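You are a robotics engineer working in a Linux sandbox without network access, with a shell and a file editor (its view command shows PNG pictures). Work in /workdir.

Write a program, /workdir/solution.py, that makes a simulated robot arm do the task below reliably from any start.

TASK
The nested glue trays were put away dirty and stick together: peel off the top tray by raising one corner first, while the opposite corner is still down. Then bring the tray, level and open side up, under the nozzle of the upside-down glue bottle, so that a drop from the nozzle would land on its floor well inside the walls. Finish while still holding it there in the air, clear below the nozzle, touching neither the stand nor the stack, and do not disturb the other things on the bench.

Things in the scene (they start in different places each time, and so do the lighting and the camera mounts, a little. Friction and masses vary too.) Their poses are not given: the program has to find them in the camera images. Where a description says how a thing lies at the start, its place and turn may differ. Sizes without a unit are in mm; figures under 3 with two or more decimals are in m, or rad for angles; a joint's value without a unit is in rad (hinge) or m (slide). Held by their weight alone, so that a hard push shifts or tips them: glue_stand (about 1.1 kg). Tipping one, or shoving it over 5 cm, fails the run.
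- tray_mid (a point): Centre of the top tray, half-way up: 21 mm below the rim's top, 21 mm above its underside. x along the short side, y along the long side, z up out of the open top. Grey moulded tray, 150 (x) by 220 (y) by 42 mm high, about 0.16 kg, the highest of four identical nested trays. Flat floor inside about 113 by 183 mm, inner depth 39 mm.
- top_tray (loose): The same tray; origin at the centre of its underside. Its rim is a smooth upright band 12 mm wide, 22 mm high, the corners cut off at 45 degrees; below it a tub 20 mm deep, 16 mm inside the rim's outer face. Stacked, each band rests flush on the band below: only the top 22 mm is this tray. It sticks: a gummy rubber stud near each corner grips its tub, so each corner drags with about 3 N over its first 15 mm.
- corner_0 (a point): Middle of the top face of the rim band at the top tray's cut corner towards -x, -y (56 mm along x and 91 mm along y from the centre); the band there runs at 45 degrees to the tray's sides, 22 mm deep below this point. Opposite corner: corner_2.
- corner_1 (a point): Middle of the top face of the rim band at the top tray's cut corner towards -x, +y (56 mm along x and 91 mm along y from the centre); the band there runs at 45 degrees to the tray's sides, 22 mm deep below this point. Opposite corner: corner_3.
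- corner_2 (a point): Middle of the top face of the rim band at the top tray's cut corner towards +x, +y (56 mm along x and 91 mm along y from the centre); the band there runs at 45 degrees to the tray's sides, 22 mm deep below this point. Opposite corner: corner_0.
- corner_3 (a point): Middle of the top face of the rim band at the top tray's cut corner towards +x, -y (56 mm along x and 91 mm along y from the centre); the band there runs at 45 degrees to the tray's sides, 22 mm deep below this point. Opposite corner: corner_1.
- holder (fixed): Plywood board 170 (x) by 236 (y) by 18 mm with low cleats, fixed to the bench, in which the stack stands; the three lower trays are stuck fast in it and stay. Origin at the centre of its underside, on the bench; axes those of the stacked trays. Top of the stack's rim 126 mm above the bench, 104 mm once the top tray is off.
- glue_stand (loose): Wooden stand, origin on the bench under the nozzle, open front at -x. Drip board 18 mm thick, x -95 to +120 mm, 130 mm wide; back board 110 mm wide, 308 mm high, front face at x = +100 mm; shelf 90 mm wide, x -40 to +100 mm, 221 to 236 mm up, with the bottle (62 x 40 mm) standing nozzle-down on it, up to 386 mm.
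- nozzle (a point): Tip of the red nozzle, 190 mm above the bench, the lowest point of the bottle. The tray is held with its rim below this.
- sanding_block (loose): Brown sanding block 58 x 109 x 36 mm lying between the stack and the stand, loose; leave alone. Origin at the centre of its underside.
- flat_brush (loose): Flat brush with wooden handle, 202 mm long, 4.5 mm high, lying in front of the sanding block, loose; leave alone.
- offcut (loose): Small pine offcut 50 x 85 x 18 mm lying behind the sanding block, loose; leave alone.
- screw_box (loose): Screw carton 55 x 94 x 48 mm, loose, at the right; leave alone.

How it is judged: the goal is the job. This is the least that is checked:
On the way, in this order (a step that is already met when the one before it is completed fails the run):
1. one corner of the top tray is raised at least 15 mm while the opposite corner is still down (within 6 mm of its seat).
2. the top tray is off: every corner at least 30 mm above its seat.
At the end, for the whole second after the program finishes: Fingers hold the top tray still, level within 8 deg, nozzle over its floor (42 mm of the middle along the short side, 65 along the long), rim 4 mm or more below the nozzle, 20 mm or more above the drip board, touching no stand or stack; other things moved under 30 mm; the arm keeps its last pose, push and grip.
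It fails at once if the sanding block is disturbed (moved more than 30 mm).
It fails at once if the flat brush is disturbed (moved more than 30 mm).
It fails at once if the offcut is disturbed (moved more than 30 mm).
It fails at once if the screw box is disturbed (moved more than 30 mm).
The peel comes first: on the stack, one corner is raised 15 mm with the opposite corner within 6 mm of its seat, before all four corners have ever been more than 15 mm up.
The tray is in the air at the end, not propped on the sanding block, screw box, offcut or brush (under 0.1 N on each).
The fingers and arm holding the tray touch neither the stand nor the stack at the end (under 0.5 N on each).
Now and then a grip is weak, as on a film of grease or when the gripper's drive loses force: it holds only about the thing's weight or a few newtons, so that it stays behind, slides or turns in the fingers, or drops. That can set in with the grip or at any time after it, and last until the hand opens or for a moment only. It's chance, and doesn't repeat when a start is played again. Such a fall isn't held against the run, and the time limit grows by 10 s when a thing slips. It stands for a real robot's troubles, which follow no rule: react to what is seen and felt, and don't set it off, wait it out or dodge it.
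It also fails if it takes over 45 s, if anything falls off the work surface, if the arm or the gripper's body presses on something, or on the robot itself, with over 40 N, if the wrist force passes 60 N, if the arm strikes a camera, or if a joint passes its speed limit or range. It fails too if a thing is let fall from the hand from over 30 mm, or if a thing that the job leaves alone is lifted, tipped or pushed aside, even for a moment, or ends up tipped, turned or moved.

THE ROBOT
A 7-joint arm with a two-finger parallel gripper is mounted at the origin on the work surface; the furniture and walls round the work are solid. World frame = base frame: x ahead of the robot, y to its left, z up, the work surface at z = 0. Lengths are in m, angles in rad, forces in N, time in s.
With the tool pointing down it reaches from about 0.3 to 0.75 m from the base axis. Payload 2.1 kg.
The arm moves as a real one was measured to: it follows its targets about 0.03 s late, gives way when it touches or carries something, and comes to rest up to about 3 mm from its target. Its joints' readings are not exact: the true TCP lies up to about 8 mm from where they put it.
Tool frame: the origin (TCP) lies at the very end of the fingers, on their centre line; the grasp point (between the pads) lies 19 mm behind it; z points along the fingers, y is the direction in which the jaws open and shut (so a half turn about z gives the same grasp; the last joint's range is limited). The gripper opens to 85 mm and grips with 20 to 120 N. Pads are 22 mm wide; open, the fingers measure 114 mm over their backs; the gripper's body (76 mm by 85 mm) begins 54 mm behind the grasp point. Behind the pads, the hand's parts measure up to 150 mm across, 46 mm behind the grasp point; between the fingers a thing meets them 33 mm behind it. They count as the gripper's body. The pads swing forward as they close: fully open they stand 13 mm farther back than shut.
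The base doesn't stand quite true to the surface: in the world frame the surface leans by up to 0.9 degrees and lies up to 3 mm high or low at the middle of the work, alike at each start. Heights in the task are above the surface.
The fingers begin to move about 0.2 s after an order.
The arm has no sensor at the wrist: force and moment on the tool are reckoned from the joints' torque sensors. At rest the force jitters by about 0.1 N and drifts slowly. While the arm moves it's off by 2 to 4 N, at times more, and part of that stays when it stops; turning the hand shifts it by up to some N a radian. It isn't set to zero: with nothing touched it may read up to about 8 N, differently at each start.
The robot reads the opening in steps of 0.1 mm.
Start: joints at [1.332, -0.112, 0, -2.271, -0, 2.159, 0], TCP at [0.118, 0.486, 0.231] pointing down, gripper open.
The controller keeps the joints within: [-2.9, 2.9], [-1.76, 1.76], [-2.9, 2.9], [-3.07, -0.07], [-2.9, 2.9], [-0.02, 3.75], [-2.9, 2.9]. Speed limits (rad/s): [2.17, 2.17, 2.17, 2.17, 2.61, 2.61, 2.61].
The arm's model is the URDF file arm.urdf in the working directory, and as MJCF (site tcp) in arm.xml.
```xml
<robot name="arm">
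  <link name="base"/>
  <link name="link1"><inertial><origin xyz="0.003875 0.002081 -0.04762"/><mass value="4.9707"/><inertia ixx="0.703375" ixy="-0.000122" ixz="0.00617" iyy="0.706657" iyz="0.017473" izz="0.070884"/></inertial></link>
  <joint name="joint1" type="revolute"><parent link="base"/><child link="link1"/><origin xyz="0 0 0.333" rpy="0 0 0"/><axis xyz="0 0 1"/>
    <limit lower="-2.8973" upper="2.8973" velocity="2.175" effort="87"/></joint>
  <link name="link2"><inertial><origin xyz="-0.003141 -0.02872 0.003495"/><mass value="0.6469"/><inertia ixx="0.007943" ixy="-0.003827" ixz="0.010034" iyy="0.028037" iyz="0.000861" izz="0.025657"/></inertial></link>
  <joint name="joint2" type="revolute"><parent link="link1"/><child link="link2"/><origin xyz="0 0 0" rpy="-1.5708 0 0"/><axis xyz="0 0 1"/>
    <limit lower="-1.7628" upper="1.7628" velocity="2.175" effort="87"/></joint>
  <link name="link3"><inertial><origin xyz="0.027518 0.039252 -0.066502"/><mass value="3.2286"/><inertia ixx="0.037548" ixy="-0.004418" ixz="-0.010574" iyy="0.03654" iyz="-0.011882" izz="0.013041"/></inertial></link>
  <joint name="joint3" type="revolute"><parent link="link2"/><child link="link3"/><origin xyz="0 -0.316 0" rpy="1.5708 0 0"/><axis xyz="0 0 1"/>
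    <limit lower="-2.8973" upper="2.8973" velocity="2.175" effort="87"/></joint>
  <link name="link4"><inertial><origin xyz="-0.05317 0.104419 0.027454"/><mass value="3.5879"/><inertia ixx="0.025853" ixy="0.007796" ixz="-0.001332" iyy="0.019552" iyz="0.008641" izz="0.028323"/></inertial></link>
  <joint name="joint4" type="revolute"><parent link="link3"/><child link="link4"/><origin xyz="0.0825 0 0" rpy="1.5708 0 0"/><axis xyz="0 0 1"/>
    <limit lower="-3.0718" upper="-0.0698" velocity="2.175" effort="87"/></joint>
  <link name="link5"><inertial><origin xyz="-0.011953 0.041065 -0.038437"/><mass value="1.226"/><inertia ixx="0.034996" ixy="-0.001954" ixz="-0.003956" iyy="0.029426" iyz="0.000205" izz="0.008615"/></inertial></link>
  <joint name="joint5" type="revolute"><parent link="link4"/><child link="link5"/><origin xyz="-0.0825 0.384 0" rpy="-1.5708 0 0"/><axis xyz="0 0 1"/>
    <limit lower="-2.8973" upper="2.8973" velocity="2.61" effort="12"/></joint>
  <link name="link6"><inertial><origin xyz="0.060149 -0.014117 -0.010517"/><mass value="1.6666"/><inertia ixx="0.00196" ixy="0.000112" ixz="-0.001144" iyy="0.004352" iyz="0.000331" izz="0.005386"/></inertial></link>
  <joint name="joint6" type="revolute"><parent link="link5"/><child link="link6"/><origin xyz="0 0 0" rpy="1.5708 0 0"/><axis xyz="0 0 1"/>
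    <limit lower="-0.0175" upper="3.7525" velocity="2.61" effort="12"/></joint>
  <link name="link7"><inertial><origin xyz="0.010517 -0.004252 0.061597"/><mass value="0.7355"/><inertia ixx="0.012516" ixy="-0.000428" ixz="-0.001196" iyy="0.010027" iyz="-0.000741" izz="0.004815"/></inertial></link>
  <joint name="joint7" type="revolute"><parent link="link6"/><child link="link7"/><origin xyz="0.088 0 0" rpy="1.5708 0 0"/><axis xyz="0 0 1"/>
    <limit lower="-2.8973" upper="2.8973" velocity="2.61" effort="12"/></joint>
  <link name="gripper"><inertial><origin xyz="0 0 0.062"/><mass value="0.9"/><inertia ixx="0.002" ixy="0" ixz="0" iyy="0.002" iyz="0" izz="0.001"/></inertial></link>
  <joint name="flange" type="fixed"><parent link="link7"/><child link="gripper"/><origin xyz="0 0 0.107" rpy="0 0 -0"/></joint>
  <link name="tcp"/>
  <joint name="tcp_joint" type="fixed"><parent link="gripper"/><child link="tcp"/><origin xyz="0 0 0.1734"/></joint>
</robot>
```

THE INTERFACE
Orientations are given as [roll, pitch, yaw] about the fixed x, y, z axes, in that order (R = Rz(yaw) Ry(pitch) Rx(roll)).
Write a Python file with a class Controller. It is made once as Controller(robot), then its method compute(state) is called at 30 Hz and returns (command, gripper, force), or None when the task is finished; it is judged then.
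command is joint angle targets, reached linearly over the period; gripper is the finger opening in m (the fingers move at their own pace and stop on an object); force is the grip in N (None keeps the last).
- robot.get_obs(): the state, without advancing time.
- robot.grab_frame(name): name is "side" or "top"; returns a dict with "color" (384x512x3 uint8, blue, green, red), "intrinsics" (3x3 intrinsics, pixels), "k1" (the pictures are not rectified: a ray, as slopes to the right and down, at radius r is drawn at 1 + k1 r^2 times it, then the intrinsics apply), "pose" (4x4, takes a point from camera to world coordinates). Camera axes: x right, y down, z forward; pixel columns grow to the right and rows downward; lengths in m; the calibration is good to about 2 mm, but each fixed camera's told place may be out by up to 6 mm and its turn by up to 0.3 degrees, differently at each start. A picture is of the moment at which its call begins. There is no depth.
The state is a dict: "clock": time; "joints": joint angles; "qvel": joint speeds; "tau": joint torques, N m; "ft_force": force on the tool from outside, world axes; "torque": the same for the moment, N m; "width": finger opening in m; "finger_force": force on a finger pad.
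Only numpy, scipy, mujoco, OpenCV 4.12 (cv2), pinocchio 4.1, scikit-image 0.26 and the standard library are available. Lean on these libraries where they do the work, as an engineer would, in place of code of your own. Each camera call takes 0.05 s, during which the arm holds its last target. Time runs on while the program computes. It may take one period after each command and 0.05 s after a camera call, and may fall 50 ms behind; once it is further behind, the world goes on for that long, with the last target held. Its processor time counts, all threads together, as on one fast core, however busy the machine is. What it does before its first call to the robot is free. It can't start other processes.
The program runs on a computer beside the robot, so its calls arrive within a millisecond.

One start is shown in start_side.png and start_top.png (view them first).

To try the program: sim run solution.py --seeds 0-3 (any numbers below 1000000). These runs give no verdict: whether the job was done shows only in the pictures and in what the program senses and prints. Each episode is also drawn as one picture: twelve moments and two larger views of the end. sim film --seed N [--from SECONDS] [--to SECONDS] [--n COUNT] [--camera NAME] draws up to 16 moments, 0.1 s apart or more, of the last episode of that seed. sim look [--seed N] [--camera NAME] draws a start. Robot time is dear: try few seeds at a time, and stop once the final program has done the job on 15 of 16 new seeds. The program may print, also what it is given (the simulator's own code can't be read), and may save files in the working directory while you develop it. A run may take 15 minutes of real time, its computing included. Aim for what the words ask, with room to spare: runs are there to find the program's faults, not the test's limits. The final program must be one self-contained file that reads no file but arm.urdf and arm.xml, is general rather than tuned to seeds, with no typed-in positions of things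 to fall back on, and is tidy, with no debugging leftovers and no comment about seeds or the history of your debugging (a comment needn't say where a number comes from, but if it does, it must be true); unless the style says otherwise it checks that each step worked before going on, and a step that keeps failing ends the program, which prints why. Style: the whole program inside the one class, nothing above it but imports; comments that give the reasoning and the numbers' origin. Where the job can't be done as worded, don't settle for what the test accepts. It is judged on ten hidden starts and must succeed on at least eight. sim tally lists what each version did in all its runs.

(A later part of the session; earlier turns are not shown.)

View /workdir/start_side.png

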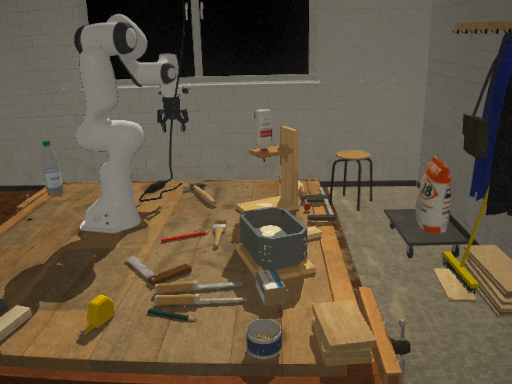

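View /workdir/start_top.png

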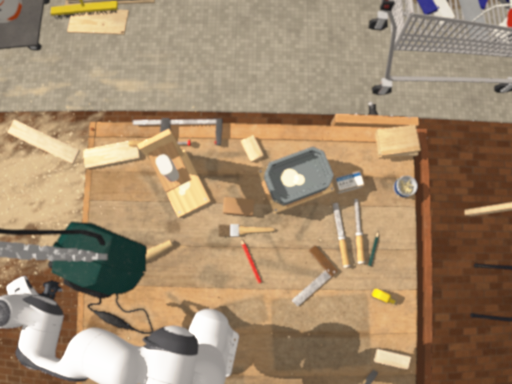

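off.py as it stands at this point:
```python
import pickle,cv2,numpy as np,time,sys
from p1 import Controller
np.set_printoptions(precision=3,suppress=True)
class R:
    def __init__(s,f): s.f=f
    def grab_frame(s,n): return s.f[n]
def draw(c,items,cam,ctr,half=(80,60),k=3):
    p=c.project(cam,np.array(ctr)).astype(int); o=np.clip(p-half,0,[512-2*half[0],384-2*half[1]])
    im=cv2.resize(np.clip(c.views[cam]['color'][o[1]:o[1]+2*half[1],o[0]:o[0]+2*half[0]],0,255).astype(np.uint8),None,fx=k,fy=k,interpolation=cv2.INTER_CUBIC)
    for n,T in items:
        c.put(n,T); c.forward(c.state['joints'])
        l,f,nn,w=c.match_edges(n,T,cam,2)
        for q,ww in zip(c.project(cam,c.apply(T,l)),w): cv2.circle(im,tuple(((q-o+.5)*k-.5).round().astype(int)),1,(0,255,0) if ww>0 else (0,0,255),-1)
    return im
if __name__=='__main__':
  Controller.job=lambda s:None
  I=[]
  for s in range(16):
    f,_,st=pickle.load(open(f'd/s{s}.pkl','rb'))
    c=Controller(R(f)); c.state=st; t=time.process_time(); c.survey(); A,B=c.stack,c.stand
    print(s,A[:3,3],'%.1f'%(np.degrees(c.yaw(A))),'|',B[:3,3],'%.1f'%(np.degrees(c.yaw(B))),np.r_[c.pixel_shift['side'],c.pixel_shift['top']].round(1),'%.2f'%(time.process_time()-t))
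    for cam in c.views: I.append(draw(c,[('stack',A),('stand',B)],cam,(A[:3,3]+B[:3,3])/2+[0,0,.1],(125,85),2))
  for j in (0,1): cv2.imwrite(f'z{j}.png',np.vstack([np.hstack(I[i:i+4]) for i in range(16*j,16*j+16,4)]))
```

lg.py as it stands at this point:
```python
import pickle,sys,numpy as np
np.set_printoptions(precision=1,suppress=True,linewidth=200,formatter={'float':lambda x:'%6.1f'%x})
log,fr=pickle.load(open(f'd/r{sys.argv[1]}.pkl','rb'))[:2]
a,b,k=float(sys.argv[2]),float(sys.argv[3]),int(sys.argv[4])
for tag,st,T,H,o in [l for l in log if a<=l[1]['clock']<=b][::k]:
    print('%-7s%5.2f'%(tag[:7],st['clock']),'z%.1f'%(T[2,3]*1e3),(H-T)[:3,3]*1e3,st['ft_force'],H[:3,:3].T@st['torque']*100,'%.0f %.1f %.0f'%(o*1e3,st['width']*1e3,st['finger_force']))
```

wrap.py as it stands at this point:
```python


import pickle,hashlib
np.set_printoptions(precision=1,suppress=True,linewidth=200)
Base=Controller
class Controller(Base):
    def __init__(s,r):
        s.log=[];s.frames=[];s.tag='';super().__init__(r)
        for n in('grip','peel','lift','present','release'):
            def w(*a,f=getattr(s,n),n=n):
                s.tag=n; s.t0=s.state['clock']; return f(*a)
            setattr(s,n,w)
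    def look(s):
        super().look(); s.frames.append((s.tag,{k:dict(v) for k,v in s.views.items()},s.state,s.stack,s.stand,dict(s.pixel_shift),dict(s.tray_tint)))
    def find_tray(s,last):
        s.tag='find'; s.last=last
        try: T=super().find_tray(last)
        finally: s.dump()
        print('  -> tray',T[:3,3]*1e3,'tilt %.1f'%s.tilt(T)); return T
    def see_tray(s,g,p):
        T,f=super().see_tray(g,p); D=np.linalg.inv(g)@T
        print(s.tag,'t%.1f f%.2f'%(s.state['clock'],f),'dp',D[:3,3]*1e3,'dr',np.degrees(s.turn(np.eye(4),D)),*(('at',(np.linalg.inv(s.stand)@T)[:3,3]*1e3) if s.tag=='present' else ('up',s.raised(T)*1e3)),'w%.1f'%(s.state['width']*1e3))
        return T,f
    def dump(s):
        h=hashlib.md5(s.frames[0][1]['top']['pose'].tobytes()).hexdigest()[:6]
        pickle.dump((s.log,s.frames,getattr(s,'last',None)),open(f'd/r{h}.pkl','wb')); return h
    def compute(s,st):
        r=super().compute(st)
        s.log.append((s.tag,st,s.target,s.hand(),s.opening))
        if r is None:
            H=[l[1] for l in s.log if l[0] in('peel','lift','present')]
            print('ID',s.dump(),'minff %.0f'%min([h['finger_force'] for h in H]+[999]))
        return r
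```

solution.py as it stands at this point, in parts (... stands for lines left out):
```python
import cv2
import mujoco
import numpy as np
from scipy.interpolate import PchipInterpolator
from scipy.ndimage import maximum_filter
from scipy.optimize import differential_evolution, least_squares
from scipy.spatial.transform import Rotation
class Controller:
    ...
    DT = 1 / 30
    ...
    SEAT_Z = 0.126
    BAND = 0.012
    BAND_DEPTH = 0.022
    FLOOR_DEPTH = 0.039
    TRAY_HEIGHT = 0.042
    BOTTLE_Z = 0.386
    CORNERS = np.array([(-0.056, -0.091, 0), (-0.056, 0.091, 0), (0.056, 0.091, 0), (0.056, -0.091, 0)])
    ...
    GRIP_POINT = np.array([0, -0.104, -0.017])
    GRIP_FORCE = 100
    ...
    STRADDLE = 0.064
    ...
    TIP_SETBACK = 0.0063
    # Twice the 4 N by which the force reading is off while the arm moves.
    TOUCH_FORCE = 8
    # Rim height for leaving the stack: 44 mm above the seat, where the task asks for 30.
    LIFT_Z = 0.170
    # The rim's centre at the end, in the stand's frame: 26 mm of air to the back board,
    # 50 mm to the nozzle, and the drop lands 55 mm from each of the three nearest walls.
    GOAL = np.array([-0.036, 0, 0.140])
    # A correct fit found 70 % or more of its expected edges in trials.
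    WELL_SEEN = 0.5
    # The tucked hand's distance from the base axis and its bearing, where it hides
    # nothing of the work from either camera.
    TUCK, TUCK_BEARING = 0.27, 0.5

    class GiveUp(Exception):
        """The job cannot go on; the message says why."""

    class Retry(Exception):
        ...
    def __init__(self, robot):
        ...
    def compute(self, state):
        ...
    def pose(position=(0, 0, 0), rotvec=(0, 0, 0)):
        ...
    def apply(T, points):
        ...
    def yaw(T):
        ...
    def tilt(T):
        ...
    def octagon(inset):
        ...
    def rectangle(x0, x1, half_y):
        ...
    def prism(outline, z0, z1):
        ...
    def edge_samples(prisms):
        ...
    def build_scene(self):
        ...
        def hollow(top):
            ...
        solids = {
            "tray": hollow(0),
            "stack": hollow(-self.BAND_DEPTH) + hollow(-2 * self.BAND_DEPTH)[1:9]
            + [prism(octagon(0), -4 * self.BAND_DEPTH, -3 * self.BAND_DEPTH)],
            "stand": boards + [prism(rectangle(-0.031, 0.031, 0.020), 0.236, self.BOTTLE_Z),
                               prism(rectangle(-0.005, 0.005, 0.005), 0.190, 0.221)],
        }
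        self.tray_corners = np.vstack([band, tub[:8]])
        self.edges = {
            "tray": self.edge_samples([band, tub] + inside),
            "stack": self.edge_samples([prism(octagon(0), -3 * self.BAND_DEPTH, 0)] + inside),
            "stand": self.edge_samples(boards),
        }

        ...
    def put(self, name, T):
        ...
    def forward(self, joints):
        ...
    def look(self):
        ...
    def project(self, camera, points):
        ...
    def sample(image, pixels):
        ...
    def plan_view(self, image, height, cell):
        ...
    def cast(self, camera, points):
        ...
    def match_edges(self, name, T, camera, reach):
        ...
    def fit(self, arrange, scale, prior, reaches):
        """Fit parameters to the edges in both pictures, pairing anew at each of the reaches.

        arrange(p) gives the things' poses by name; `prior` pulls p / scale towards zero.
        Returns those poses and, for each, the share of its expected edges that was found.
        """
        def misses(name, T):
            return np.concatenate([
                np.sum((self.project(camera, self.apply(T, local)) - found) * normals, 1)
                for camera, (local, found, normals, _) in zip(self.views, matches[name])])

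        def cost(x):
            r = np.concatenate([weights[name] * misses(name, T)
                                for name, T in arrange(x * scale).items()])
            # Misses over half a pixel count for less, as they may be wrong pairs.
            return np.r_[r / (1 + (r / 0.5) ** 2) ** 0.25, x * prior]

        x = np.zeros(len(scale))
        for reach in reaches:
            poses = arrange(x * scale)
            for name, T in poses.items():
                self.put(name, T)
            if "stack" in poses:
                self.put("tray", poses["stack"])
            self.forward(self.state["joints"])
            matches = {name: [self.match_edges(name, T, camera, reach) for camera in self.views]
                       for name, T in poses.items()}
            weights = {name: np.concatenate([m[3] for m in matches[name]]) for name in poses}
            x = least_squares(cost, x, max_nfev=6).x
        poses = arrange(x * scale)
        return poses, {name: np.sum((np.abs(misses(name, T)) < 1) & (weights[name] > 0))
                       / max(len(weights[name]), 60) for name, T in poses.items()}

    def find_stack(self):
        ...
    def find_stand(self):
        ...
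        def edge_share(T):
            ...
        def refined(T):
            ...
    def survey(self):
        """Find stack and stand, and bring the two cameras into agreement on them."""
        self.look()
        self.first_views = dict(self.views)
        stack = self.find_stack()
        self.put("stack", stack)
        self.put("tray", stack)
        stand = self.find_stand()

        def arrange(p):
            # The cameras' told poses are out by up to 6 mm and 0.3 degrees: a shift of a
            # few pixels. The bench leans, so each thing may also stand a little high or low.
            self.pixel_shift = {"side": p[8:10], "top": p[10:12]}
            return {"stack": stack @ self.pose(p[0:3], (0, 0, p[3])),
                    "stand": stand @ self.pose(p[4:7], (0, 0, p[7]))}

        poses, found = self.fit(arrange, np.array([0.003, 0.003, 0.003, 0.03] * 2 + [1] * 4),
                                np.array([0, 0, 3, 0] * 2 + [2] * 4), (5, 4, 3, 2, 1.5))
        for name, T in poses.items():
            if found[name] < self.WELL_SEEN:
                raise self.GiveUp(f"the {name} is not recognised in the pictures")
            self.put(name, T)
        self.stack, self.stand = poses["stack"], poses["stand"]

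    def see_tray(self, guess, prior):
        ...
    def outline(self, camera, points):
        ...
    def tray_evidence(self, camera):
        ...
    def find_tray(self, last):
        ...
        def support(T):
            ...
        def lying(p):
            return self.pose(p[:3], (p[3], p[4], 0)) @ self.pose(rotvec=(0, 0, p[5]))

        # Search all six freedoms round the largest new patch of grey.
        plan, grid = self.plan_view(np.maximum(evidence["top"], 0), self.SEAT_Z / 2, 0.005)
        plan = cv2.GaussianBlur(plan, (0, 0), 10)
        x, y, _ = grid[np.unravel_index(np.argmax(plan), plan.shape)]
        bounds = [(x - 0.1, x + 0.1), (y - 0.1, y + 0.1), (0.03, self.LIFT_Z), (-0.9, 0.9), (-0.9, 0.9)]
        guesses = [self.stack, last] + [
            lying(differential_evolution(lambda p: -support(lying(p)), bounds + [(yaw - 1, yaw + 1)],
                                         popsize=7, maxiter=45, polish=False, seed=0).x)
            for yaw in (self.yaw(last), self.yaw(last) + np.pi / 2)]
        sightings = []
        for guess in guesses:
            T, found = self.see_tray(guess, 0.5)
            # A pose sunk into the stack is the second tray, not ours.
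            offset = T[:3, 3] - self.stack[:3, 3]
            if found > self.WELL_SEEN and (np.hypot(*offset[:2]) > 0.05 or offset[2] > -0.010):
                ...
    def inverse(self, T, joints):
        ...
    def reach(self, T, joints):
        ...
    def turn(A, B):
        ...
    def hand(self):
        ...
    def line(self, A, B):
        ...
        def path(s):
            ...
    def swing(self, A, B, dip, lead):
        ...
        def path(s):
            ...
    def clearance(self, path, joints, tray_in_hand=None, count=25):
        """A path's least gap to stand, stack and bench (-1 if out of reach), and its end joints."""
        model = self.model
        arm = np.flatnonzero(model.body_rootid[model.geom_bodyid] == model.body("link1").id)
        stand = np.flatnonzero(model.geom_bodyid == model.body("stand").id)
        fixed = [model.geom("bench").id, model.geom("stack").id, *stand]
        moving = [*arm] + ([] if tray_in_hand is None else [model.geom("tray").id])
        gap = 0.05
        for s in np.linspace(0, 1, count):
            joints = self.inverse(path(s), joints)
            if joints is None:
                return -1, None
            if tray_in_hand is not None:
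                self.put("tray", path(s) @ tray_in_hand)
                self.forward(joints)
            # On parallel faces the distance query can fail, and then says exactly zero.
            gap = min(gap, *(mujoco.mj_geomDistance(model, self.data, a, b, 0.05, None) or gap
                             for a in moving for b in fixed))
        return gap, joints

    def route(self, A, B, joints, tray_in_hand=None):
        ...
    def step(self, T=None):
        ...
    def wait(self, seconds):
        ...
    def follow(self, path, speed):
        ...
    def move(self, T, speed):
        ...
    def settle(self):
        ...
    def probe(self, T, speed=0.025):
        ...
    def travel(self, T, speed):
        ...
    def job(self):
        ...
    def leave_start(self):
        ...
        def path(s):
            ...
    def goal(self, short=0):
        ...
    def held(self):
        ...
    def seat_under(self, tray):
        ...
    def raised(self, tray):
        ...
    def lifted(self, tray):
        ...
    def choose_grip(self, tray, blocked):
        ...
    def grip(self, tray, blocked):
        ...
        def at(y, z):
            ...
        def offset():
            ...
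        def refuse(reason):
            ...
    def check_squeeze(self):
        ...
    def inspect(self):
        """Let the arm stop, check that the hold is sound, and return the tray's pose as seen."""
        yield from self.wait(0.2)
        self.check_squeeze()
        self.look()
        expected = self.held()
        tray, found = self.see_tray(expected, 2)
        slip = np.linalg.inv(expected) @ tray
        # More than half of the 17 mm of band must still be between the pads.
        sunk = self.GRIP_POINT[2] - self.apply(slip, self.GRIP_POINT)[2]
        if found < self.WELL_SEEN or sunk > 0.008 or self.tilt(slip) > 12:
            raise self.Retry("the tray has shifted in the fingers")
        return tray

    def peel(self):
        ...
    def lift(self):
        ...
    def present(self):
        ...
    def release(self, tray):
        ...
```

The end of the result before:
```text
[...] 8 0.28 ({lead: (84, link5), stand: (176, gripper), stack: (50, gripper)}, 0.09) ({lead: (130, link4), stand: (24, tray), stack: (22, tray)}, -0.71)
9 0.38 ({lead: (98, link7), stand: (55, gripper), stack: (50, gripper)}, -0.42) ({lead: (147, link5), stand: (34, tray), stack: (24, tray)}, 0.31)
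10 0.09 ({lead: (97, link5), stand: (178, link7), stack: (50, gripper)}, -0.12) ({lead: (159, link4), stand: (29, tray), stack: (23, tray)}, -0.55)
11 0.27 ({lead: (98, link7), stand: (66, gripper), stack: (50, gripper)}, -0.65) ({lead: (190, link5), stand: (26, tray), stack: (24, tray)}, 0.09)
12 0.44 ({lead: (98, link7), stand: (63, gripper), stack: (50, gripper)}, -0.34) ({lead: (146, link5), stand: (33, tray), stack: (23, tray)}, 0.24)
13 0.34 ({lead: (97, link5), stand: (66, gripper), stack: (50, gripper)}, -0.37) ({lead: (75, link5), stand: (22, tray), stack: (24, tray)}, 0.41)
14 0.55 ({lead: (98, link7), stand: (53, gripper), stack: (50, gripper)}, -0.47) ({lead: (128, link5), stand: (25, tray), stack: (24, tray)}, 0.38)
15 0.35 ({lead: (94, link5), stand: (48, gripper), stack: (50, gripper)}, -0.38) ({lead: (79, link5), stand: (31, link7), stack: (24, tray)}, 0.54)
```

```bash
cd /workdir; python3 - <<'E'
s=open('solution.py').read()
s=s.replace('''        fixed = [model.geom("bench").id, model.geom("stack").id, *stand]
''','''        # Gaps over the bench and the stack count double: heights are known far better than places.
        fixed = {model.geom("bench").id: 2, model.geom("stack").id: 2, **dict.fromkeys(stand, 1)}
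''').replace('''*(mujoco.mj_geomDistance(model, self.data, a, b, 0.05, None) or gap
                             for a in moving for b in fixed))''','''*(worth * mujoco.mj_geomDistance(model, self.data, a, b, 0.05, None) or gap
                             for a in moving for b, worth in fixed.items()))''')
open('solution.py','w').write(s)
E
cat solution.py wrap.py > dev.py; sim run dev.py --seeds 8-15 | grep -v "drawn\|printed"|sed 's/(forces.*limit)//'
```

```text
seed 8: stopped at 16.41 s: the program stopped with an error, or used up its computing time (16.41 s, 0.78 s of it while the program computed)
  peaks : {'wrist_N': 9.89, 'joint_speed': 0.52}
    Traceback (most recent call last):
      File "/workdir/dev.py", line 895, in compute
        r=super().compute(st)
      File "/workdir/dev.py", line 81, in compute
        return next(self.steps, None)
      File "/workdir/dev.py", line 657, in job
        tray = self.find_tray(tray)
      File "/workdir/dev.py", line 884, in find_tray
        try: T=super().find_tray(last)
               ~~~~~~~~~~~~~~~~~^^^^^^
      File "/workdir/dev.py", line 451, in find_tray
        evidence = {camera: self.tray_evidence(camera) for camera in self.views}
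                            ~~~~~~~~~~~~~~~~~~^^^^^^^^
      File "/workdir/dev.py", line 444, in tray_evidence
        for part in self.stand_uprights:
                    ^^^^^^^^^^^^^^^^^^^
    AttributeError: 'Controller' object has no attribute 'stand_uprights'
    peel t12.4 f0.32 dp [ 0.2  0.1 -0.1] dr [-0.1  0.   0. ] up [31.5 12.6  1.1 20. ] w9.4
    12.4 s: the tray has shifted in the fingers; gripping anew.
seed 9: ran (19.85 s, 0.92 s of it while the program computed)
  peaks : {'wrist_N': 5.56, 'joint_speed': 0.52}
    peel t13.1 f0.89 dp [-1.2 -1.2 -0.9] dr [ 0.  -0.4  0.2] up [30.4 11.6  0.7 19.5] w9.4
    lift t14.3 f0.90 dp [-0.7 -0.1 -1.4] dr [-0.6 -0.6  0.1] up [41.6 38.9 39.8 42.5] w9.4
    present t17.7 f0.82 dp [ 3.4 -2.9  1.1] dr [-0.5  0.7  0.2] at [-52.7  -4.5 140.2] w9.4
    present t18.4 f0.89 dp [ 3.  -3.1  1.3] dr [-0.6  0.5  0.1] at [-35.4   1.1 139.8] w9.4
    Holding the tray under the nozzle: 1 mm from the aim, 0.2 degrees from level.
    ID f6ab39 minff 98
seed 10: ran (17.73 s, 0.93 s of it while the program computed)
  peaks : {'wrist_N': 7.35, 'joint_speed': 0.52}
    peel t12.1 f0.65 dp [-0.4 -1.1 -1.1] dr [-0.4  0.2  0. ] up [31.2 11.8 -0.2 19.3] w9.4
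    lift t13.3 f0.69 dp [-0.5 -0.8 -0.2] dr [-0.5 -0.   0.1] up [44.3 42.4 42.  44. ] w9.4
    present t15.5 f0.76 dp [ 4.8 -5.  -1.8] dr [-0.8 -0.7 -0.3] at [-52.8  -4.6 137. ] w9.4
    present t16.2 f0.79 dp [ 4.6 -4.6 -1.8] dr [-0.8 -0.5 -0.1] at [-35.8  -1.1 140.1] w9.4
    Holding the tray under the nozzle: 1 mm from the aim, 0.1 degrees from level.
    ID d01bbf minff 98
seed 11: stopped at 23.91 s: the program stopped with an error, or used up its computing time (23.91 s, 0.81 s of it while the program computed)
  peaks : {'wrist_N': 11.52, 'joint_speed': 0.56}
    Traceback (most recent call last):
      File "/workdir/dev.py", line 895, in compute
        r=super().compute(st)
      File "/workdir/dev.py", line 81, in compute
        return next(self.steps, None)
      File "/workdir/dev.py", line 657, in job
        tray = self.find_tray(tray)
      File "/workdir/dev.py", line 884, in find_tray
        try: T=super().find_tray(last)
               ~~~~~~~~~~~~~~~~~^^^^^^
      File "/workdir/dev.py", line 451, in find_tray
        evidence = {camera: self.tray_evidence(camera) for camera in self.views}
                            ~~~~~~~~~~~~~~~~~~^^^^^^^^
      File "/workdir/dev.py", line 444, in tray_evidence
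        for part in self.stand_uprights:
                    ^^^^^^^^^^^^^^^^^^^
    AttributeError: 'Controller' object has no attribute 'stand_uprights'
    peel t13.2 f0.77 dp [-0.1 -1.1  0.3] dr [-0.2  0.4  0.4] up [31.5 12.5  0.2 19.1] w9.4
    lift t14.4 f0.80 dp [-0.5 -0.5  0.2] dr [-0.1  0.5  0.5] up [44.  43.8 42.5 42.7] w9.4
    present t18.5 f0.53 dp [ 6.7 -4.7 -1. ] dr [-0.5 -0.4  0.1] at [-53.6  -7.3 138.8] w9.4
    present t19.3 f0.49 dp [ 6.9 -4.5 -1.1] dr [-0.3 -0.6  0. ] at [-35.   -0.4 139.7] w9.4
    19.3 s: the tray has shifted in the fingers; gripping anew.
seed 12: stopped at 14.68 s: the program stopped with an error, or used up its computing time (14.68 s, 0.72 s of it while the program computed)
  peaks : {'wrist_N': 5.4, 'joint_speed': 0.52}
    Traceback (most recent call last):
      File "/workdir/dev.py", line 895, in compute
        r=super().compute(st)
      File "/workdir/dev.py", line 81, in compute
        return next(self.steps, None)
      File "/workdir/dev.py", line 657, in job
        tray = self.find_tray(tray)
      File "/workdir/dev.py", line 884, in find_tray
        try: T=super().find_tray(last)
               ~~~~~~~~~~~~~~~~~^^^^^^
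      File "/workdir/dev.py", line 451, in find_tray
        evidence = {camera: self.tray_evidence(camera) for camera in self.views}
                            ~~~~~~~~~~~~~~~~~~^^^^^^^^
      File "/workdir/dev.py", line 444, in tray_evidence
        for part in self.stand_uprights:
                    ^^^^^^^^^^^^^^^^^^^
    AttributeError: 'Controller' object has no attribute 'stand_uprights'
    10.9 s: the grip is weak; gripping anew.
seed 13: ran (20.36 s, 1.06 s of it while the program computed)
  peaks : {'wrist_N': 8.13, 'joint_speed': 0.52}
    peel t13.0 f0.82 dp [-1.  -0.5 -0.2] dr [ 0.2 -0.3 -0.1] up [30.5 12.3  1.5 19.7] w9.4
    lift t14.1 f0.86 dp [-1.   0.3 -0.6] dr [-0.1 -0.4  0. ] up [42.3 41.1 41.9 43.1] w9.4
    present t18.2 f0.83 dp [ 1.3 -0.6 -0.2] dr [-0.4 -0.   0.3] at [-48.5  -1.8 138.6] w9.4
    present t18.9 f0.87 dp [ 1.5 -1.3 -0.2] dr [-0.4 -0.2  0.1] at [-36.8  -0.1 139.7] w9.4
    Holding the tray under the nozzle: 1 mm from the aim, 0.2 degrees from level.
    ID c0a6b7 minff 99
seed 14: ran (21.3 s, 1.1 s of it while the program computed)
  peaks : {'wrist_N': 10.08, 'joint_speed': 0.52}
    peel t14.2 f0.85 dp [-0.4 -0.2 -0. ] dr [-0.3 -0.   0.2] up [31.2 11.7 -0.1 19.5] w9.5
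    lift t15.4 f0.86 dp [-0.2  0.5 -0.9] dr [-0.7 -0.   0.1] up [42.8 39.9 39.5 42.5] w9.5
    present t19.2 f0.84 dp [ 5.8 -1.  -6. ] dr [-1.3 -0.   0.5] at [-49.3  -6.9 133.3] w8.7
    present t19.9 f0.83 dp [ 5.3 -1.  -5.5] dr [-1.1  0.2  0.5] at [-36.4   1.7 140.3] w8.7
    Holding the tray under the nozzle: 2 mm from the aim, 0.3 degrees from level.
    ID 99869e minff 13
seed 15: ran (21.86 s, 0.99 s of it while the program computed)
  peaks : {'wrist_N': 9.11, 'joint_speed': 0.52}
    peel t13.2 f0.92 dp [-1.2 -1.  -0.1] dr [-0.2 -0.   0.3] up [31.7 12.2  0.8 20.3] w9.4
    lift t14.3 f0.87 dp [-0.9  0.4 -0.7] dr [-0.4 -0.4  0.2] up [42.4 40.3 41.1 43.2] w9.4
    present t19.7 f0.88 dp [ 0.3 -5.5  1.3] dr [-0.6 -0.1  0.3] at [-54.8  -1.4 140.6] w9.4
    present t20.5 f0.82 dp [ 0.7 -5.4  1.3] dr [-0.8  0.1  0.2] at [-35.4   0.1 139.5] w9.4
    Holding the tray under the nozzle: 1 mm from the aim, 0.3 degrees from level.
    ID e6b341 minff 99
8 run
```

```bash
cd /workdir; python3 - <<'E'
s=open('solution.py').read()
s=s.replace('''        self.tray_corners = np''','''        self.stand_uprights = solids["stand"][1:]
        self.tray_corners = np''')
open('solution.py','w').write(s)
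E
cat > rep.py <<'E'
import pickle,numpy as np,cv2,sys
from solution import Controller
from off import draw
ids=dict(l.split() for l in open('ids'))
def load(h,i):
    log,fr,*rest=pickle.load(open(f'd/r{ids.get(h,h)}.pkl','rb'))
    c=Controller(None);tag,c.views,c.state,c.stack,c.stand,c.pixel_shift,c.tray_tint=fr[i];c.first_views=fr[0][1]
    c.put('stack',c.stack);c.put('stand',c.stand);c.look=lambda:None;c.last=rest[0] if rest else None
    return c,tag
def held(c,tag):
    ref=c.stand if tag=='present' else c.stack
    return min((c.hand()@np.linalg.inv(c.pose(c.GRIP_POINT,f)) for f in((np.pi,0,0),(0,np.pi,0))),key=lambda T:np.linalg.norm((T-ref)[:2,3]))
if __name__=='__main__':
  I=[]
  for h,i in(('8',1),('11',4),('10',1)):
    c,tag=load(h,i);T,f=c.see_tray(held(c,tag),2);print(f,[len(c.match_edges('tray',T,k,2)[3]) for k in c.views])
    I.append(np.hstack([draw(c,[('tray',T)],k,T[:3,3],(60,45),6) for k in c.views]))
  cv2.imwrite('z.png',np.vstack(I))
E
python3 rep.py; python3 lg.py 99869e 15.4 19.2 2 | awk '$NF<97||NR%8==0'
```

View /workdir/z.png

```text
0.31666666666666665 [12, 17]
0.4904214559386973 [160, 59]
0.648854961832061 [59, 71]
present16.10 z159.0 [   7.2   -9.5   -1.1] [   2.4    1.2   -2.6] [  -3.1  -11.4   25.4] 0 9.5 99
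present16.57 z159.0 [  12.2  -12.3   -0.8] [   1.4    1.7   -2.6] [  -5.1   -8.6   21.1] 0 11.6 17
present16.63 z158.9 [  12.6  -12.3   -0.6] [   2.0    2.3   -2.5] [ -13.2  -10.1   27.8] 0 11.6 13
present17.17 z157.7 [   8.3   -9.0   -0.3] [   1.2    1.8   -1.3] [  21.7  -16.3   23.2] 0 8.7 102
present17.70 z151.7 [  -2.4   -7.5    1.1] [   0.3    1.5   -1.4] [  14.2   -8.7   16.8] 0 8.7 102
present18.23 z139.7 [  -4.7   -6.8    1.1] [   1.5    0.4   -2.1] [  16.6   -3.6    7.5] 0 8.7 102
present18.77 z129.9 [  -2.0   -2.7    0.1] [   2.1    0.7   -2.1] [  19.2   -2.7    8.6] 0 8.7 102
```

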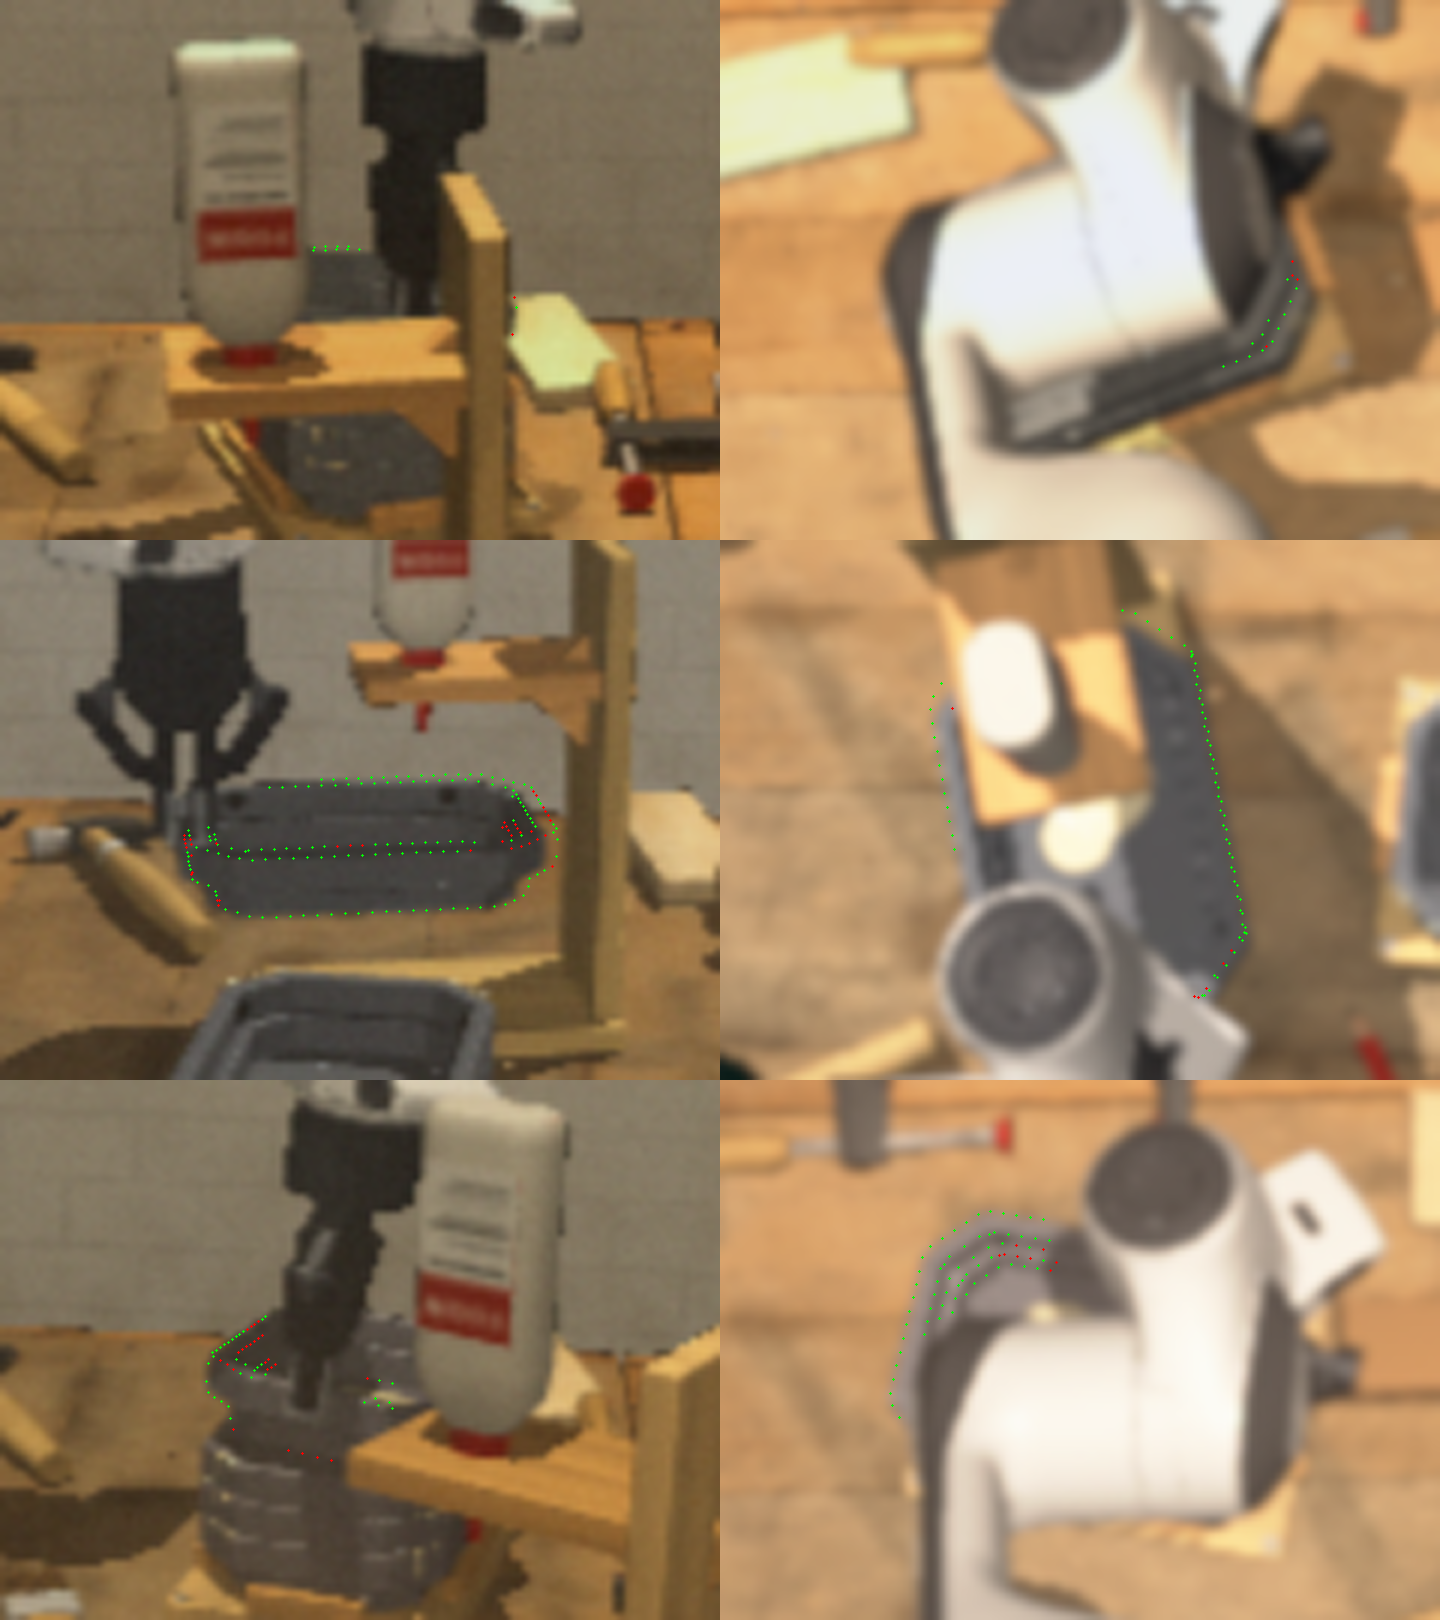

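```bash
cd /workdir; python3 - <<'E'
s=open('solution.py').read()
def R(a,b):
    global s
    assert s.count(a)==1,a; s=s.replace(a,b)
R('''        Returns those poses and, for each, the share of its expected edges that was found.
''','''        Returns those poses and, for each, the share of its visible edges that was found
        (None if under 60 points of them are in sight, too few to judge by).
''')
R('''        return poses, {name: np.sum((np.abs(misses(name, T)) < 1) & (weights[name] > 0))
                       / max(len(weights[name]), 60) for name, T in poses.items()}
''','''        hits = {name: (np.abs(misses(name, T)) < 1) & (weights[name] > 0) for name, T in poses.items()}
        return poses, {name: hit.mean() if len(hit) >= 60 else None for name, hit in hits.items()}
''')
R('''    # A correct fit found 70 % or more of its expected edges in trials.
    WELL_SEEN = 0.5
''','''    # The least share of its edges by which the loose tray counts as seen. In deep shade
    # the inner edges vanish, and a correct fit was measured to find only half.
    TRAY_SEEN = 0.33
''')
R('''            if found[name] < self.WELL_SEEN:''','''            # Correct fits were measured to find 80 % or more of the edges.
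            if (found[name] or 0) < 0.55:''')
R("if found > self.WELL_SEEN and","if (found or 0) > self.TRAY_SEEN and")
R('''        slip = np.linalg.inv(expected) @ tray
''','''        if found is None:
            # Arm and stand hide it from both cameras, but the fingers still feel the band.
            return expected
        slip = np.linalg.inv(expected) @ tray
''')
R("found < self.WELL_SEEN","found < self.TRAY_SEEN")
open('solution.py','w').write(s)
E
sed -i "s/%(s.state\['clock'\],f)/%(s.state['clock'],f or -1)/" wrap.py
cat > run.sh <<'E'
cat solution.py wrap.py $2 > dev.py; sim run dev.py --seeds $1 | grep -v "drawn\|printed"|sed 's/(forces.*limit)//'
E
sh run.sh 8,11,12
```

```text
seed 8: ran (19.33 s, 0.93 s of it while the program computed)
  peaks : {'wrist_N': 8.7, 'joint_speed': 0.52}
    peel t12.4 f-1.00 dp [ 0.3  0.1 -0.2] dr [-0.2  0.   0.1] up [31.1 12.2  0.8 19.7] w9.4
    lift t13.6 f0.88 dp [-0.6  1.9 -0.3] dr [-0.1  0.2  0.1] up [43.4 42.8 42.1 42.7] w9.4
    present t17.2 f0.86 dp [ 0.3 -1.5 -3. ] dr [-1.2 -0.5  0.1] at [-49.4   0.2 136.3] w9.4
    present t17.9 f0.87 dp [ 0.3 -1.1 -3.1] dr [-1.  -0.4  0.1] at [-35.7  -0.4 139.8] w9.4
    Holding the tray under the nozzle: 1 mm from the aim, 0.0 degrees from level.
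    ID 2b1fae minff 98
seed 11: ran (33.37 s, 1.57 s of it while the program computed)
  peaks : {'wrist_N': 9.01, 'joint_speed': 0.52}
    11.6 s: the grip is weak; gripping anew.
    find t15.6 f0.90 dp [ 0.4 -0.1  0.6] dr [-0.   0.  -0.2] up [0.6 0.6 0.6 0.6] w63.9
    find t15.6 f0.91 dp [ 0.2 -0.3  0.8] dr [0.1 0.1 0. ] up [0.8 0.7 0.6 0.8] w63.9
    find t15.6 f0.08 dp [-0.5 -1.  -3.9] dr [-0.5 -0.1  0.1] up [38.  33.2 19.5 24.3] w63.9
    find t15.6 f0.10 dp [-1.1 -0.7 -3.5] dr [-5.1 -0.5  2. ] up [36.3 35.  32.5 33.8] w63.9
      -> tray [ 446.5 -237.6  132.7] tilt 0.1
    peel t25.8 f0.77 dp [ 0.1 -1.1  0.5] dr [-0.3  0.5  0.2] up [32.4 12.6  0.1 20. ] w9.5
    lift t27.0 f0.81 dp [-0.6 -0.4  0.7] dr [-0.2  0.4  0.5] up [45.2 44.  42.6 43.8] w9.5
    present t31.2 f0.52 dp [ 6.5 -4.8 -0.8] dr [-0.6 -0.4  0.1] at [-53.8  -6.9 139.2] w9.5
    present t32.0 f0.51 dp [ 6.6 -4.7 -0.9] dr [-0.4 -0.6 -0. ] at [-35.1  -0.3 139.8] w9.5
    Holding the tray under the nozzle: 1 mm from the aim, 0.3 degrees from level.
    ID bc0757 minff 98
seed 12: ran (19.3 s, 0.87 s of it while the program computed)
  peaks : {'wrist_N': 6.09, 'joint_speed': 0.52}
    peel t12.6 f0.90 dp [-1.3 -1.1 -0.8] dr [-0.1 -0.4 -0.1] up [30.9 11.8  0.8 19.9] w9.4
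    lift t13.7 f0.96 dp [-1.  -0.1 -1.3] dr [-0.3 -0.4 -0.3] up [41.8 40.1 40.7 42.4] w9.4
    present t17.1 f0.91 dp [-0.1 -4.6 -1.3] dr [-0.5  0.4  0.2] at [-54.   -0.3 138.2] w9.4
    present t17.9 f0.92 dp [-0.1 -4.9 -1.3] dr [-0.7  0.4  0.2] at [-35.5   0.3 139.8] w9.4
    Holding the tray under the nozzle: 1 mm from the aim, 0.3 degrees from level.
    ID f0df60 minff 98
3 run
```

```bash
cd /workdir; cat > inj.py <<'E'

Base2=Controller
class Controller(Base2):
    ti=None
    def compute(s,st):
        t=st['clock']
        if s.ti is not None and t<s.ti+.55: st=dict(st,width=.0116)
        r=super().compute(st)
        if s.ti is None and s.tag=='present' and t-s.t0>DELAY: s.ti=t; print('inject',t)
        if r and s.ti is not None and t<s.ti+.25: r=(r[0],.020,r[2])
        return r
E
for p in "16 0.7" "17 1.4" "18 2.6"; do set -- $p; sed "s/DELAY/$2/" inj.py > i2.py; sh run.sh $1 i2.py; done
```

```text
seed 16: ran (42.64 s, 3.67 s of it while the program computed)
  peaks : {'wrist_N': 8.4, 'joint_speed': 0.52}
    peel t12.3 f0.89 dp [ 0.  -0.6 -0.2] dr [-0.7  0.2  0.2] up [33.1 13.   0.6 20.8] w9.4
    lift t13.5 f0.91 dp [-0.7 -0.7 -0.4] dr [-0.6  0.2  0.3] up [44.5 41.9 41.2 43.8] w9.4
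    inject 14.25
    14.8 s: the tray slipped out of the fingers; gripping anew.
    find t17.0 f0.53 dp [-2.1 -4.2  1. ] dr [-3.8  0.7 -0.5] up [ 7.7 -4.2 -5.6  6.3] w63.9
    find t17.0 f0.32 dp [13.7  2.3 -6.3] dr [-2.   5.4  3. ] up [46.2 39.6 28.5 35.1] w63.9
    find t17.0 f0.12 dp [ 0.5  0.7 -2.3] dr [ 5.8 -0.6  1.3] up [31.8 24.3 39.1 46.6] w63.9
    find t17.0 f0.17 dp [ -1.9  -1.3 -10.5] dr [-7.1  2.8  0.7] up [44.4 35.6 10.5 19.3] w63.9
      -> tray [524.4 126.9 132.4] tilt 3.8
    23.2 s: the fingers did not close on the band; gripping anew.
    find t25.9 f0.53 dp [-2.1 -6.5  2.6] dr [-0.6  2.2 -0.4] up [ 5.7  3.7 -0.5  1.5] w63.9
    find t25.9 f0.57 dp [0.  0.2 0.6] dr [-0.5  0.8 -0.1] up [ 9.8 -3.6 -6.6  6.9] w63.9
    find t25.9 f0.14 dp [ 0.7 -1.4 -2.4] dr [ 4.6 -1.7  0.6] up [36.5 22.9 35.3 48.8] w63.9
    find t25.9 f0.18 dp [ -2.1  -1.4 -11. ] dr [-1.7 -1.1  1.1] up [40.  16.7  9.6 32.8] w63.9
      -> tray [524.5 127.1 132.9] tilt 4.5
    32.3 s: the fingers did not close on the band; gripping anew.
    find t35.1 f0.54 dp [-2.  -7.4  3.4] dr [ 0.6  2.5 -0.3] up [4.8 6.7 1.9 0. ] w63.9
    find t35.1 f0.55 dp [-0.1 -0.   0.1] dr [ 0.1 -0.2 -0. ] up [ 9.5 -3.6 -6.2  7. ] w63.9
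    find t35.1 f0.13 dp [ 0.7 -1.2 -4.1] dr [5.5 0.8 0.5] up [32.2 18.5 36.5 50.1] w63.9
    find t35.1 f0.15 dp [-1.5 -0.7 -9.4] dr [-9.1  0.8  0.4] up [44.1 38.2 11.1 17. ] w63.9
      -> tray [523.1 124.  134.7] tilt 2.5
    Giving up: four grips failed, the last because the fingers did not close on the band.
    ID 377a2b minff 0
1 run
seed 17: ran (19.87 s, 1.24 s of it while the program computed)
  peaks : {'wrist_N': 11.22, 'joint_speed': 0.52}
    peel t12.1 f0.80 dp [-0.4 -0.7 -0.1] dr [-0.4 -0.1  0.3] up [31.6 12.5  1.1 20.2] w9.4
    lift t13.3 f0.81 dp [-0.3 -0.2 -0.3] dr [-1.   0.4  0.2] up [45.1 41.6 40.4 43.9] w9.4
    inject 14.7333
    15.3 s: the tray slipped out of the fingers; gripping anew.
    find t18.0 f0.92 dp [ -0.2  -0.4 -23.5] dr [0.3 1.2 0.3] up [-22.8 -21.9 -24.2 -25.1] w63.9
    find t18.0 f0.24 dp [ 8.2 12.8 -8.5] dr [ 2.2  2.6 -2.1] up [20.3 27.8 22.7 15.2] w63.9
    find t18.0 f0.10 dp [ 1.2  1.3 -7.3] dr [ 1.6 -0.1  0.8] up [18.4 31.2 44.2 31.4] w63.9
    find t18.0 f0.07 dp [ 1.5 -1.8 -3.2] dr [-0.4  0.3  1. ] up [40.4 39.6 28.3 29.2] w63.9
    Giving up: the tray is nowhere to be seen lying open side up.
    ID 6095aa minff 0
1 run
seed 18: stopped at 43.03 s: the arm or the gripper's body pressed on something with over 40 N (arm wrist2 on reel_lead_c3) (43.03 s, 2.17 s of it while the program computed)
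  peaks : {'wrist_N': 8.84, 'joint_speed': 0.57}
    peel t16.9 f0.69 dp [ 0.7 -1.1 -0. ] dr [-0.6  0.5  0.1] up [32.3 12.7  0.  19.7] w9.4
    lift t18.1 f0.79 dp [ 0.5 -0.4  0.1] dr [-0.4  0.5  0.1] up [44.6 43.3 41.8 43.1] w9.4
    inject 20.725
    21.3 s: the tray slipped out of the fingers; gripping anew.
    find t23.6 f0.60 dp [-4.4  0.2 -2.7] dr [ 1.7  1.6 -0. ] up [-3.9  1.6 -1.6 -7.1] w63.9
    find t23.6 f0.31 dp [ 23.6 -11.4  -2.8] dr [-6.2  1.9  4.2] up [50.7 31.3 27.3 46.7] w63.9
    find t23.6 f0.16 dp [ 0.1  1.9 -3.5] dr [ 2.  -4.4  1.1] up [17.4 27.4 48.1 38.1] w63.9
    find t23.6 f0.18 dp [-2.3  1.1 -3.9] dr [-5.3  5.4  1.3] up [49.8 37.4 15.5 27.9] w63.9
      -> tray [ 588.  -353.7  129.9] tilt 2.4
    34.8 s: the fingers did not close on the band; gripping anew.
    find t41.9 f0.69 dp [-2.6 -1.9 -9.8] dr [6.3 2.1 2. ] up [-17.9   2.1  -1.7 -21.7] w63.9
    find t41.9 f0.69 dp [ 2.  -2.4 -6.8] dr [4.7 0.4 2.2] up [-18.2   2.3  -1.2 -21.7] w63.9
    find t41.9 f0.40 dp [  0.3  -0.  -14.3] dr [-0.1 -0.7 -0. ] up [ 58.1   6.6 -11.8  39.7] w63.9
    find t41.9 f0.18 dp [-0.5 -0.9 -4.2] dr [-1.7  5.3  0.5] up [50.4 37.7 11.4 24.1] w63.9
      -> tray [118.6 195.3 155.8] tilt 19.1
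1 run
```

```bash
cd /workdir; ls -t d/r* | head -3; cat > ev.py <<'E'
from rep import *
import glob,os
I=[]
for p in sorted(glob.glob('d/r*'),key=os.path.getmtime)[-3:]:
    h=p[3:9]; fr=pickle.load(open(p,'rb'))[1]; i=[f[0] for f in fr].index('find'); c,_=load(h,i)
    os.system(f'cp {p} d/rk{h}.pkl')
    row=[]
    for k,sl in(('side',np.s_[110:310,130:380]),('top',np.s_[100:300,130:380])):
        row+=[c.views[k]['color'][sl],np.dstack([c.tray_evidence(k)[sl]*127+127]*3)]
    I.append(np.hstack(row))
cv2.imwrite('z.png',cv2.resize(np.vstack(I),None,fx=2,fy=2,interpolation=cv2.INTER_CUBIC))
E
python3 ev.py
```

View /workdir/z.png

```text
d/r31225b.pkl
d/r6095aa.pkl
d/r377a2b.pkl
[ WARN:0@0.550] global loadsave.cpp:1063 imwrite_ Unsupported depth image for selected encoder is fallbacked to CV_8U.
```

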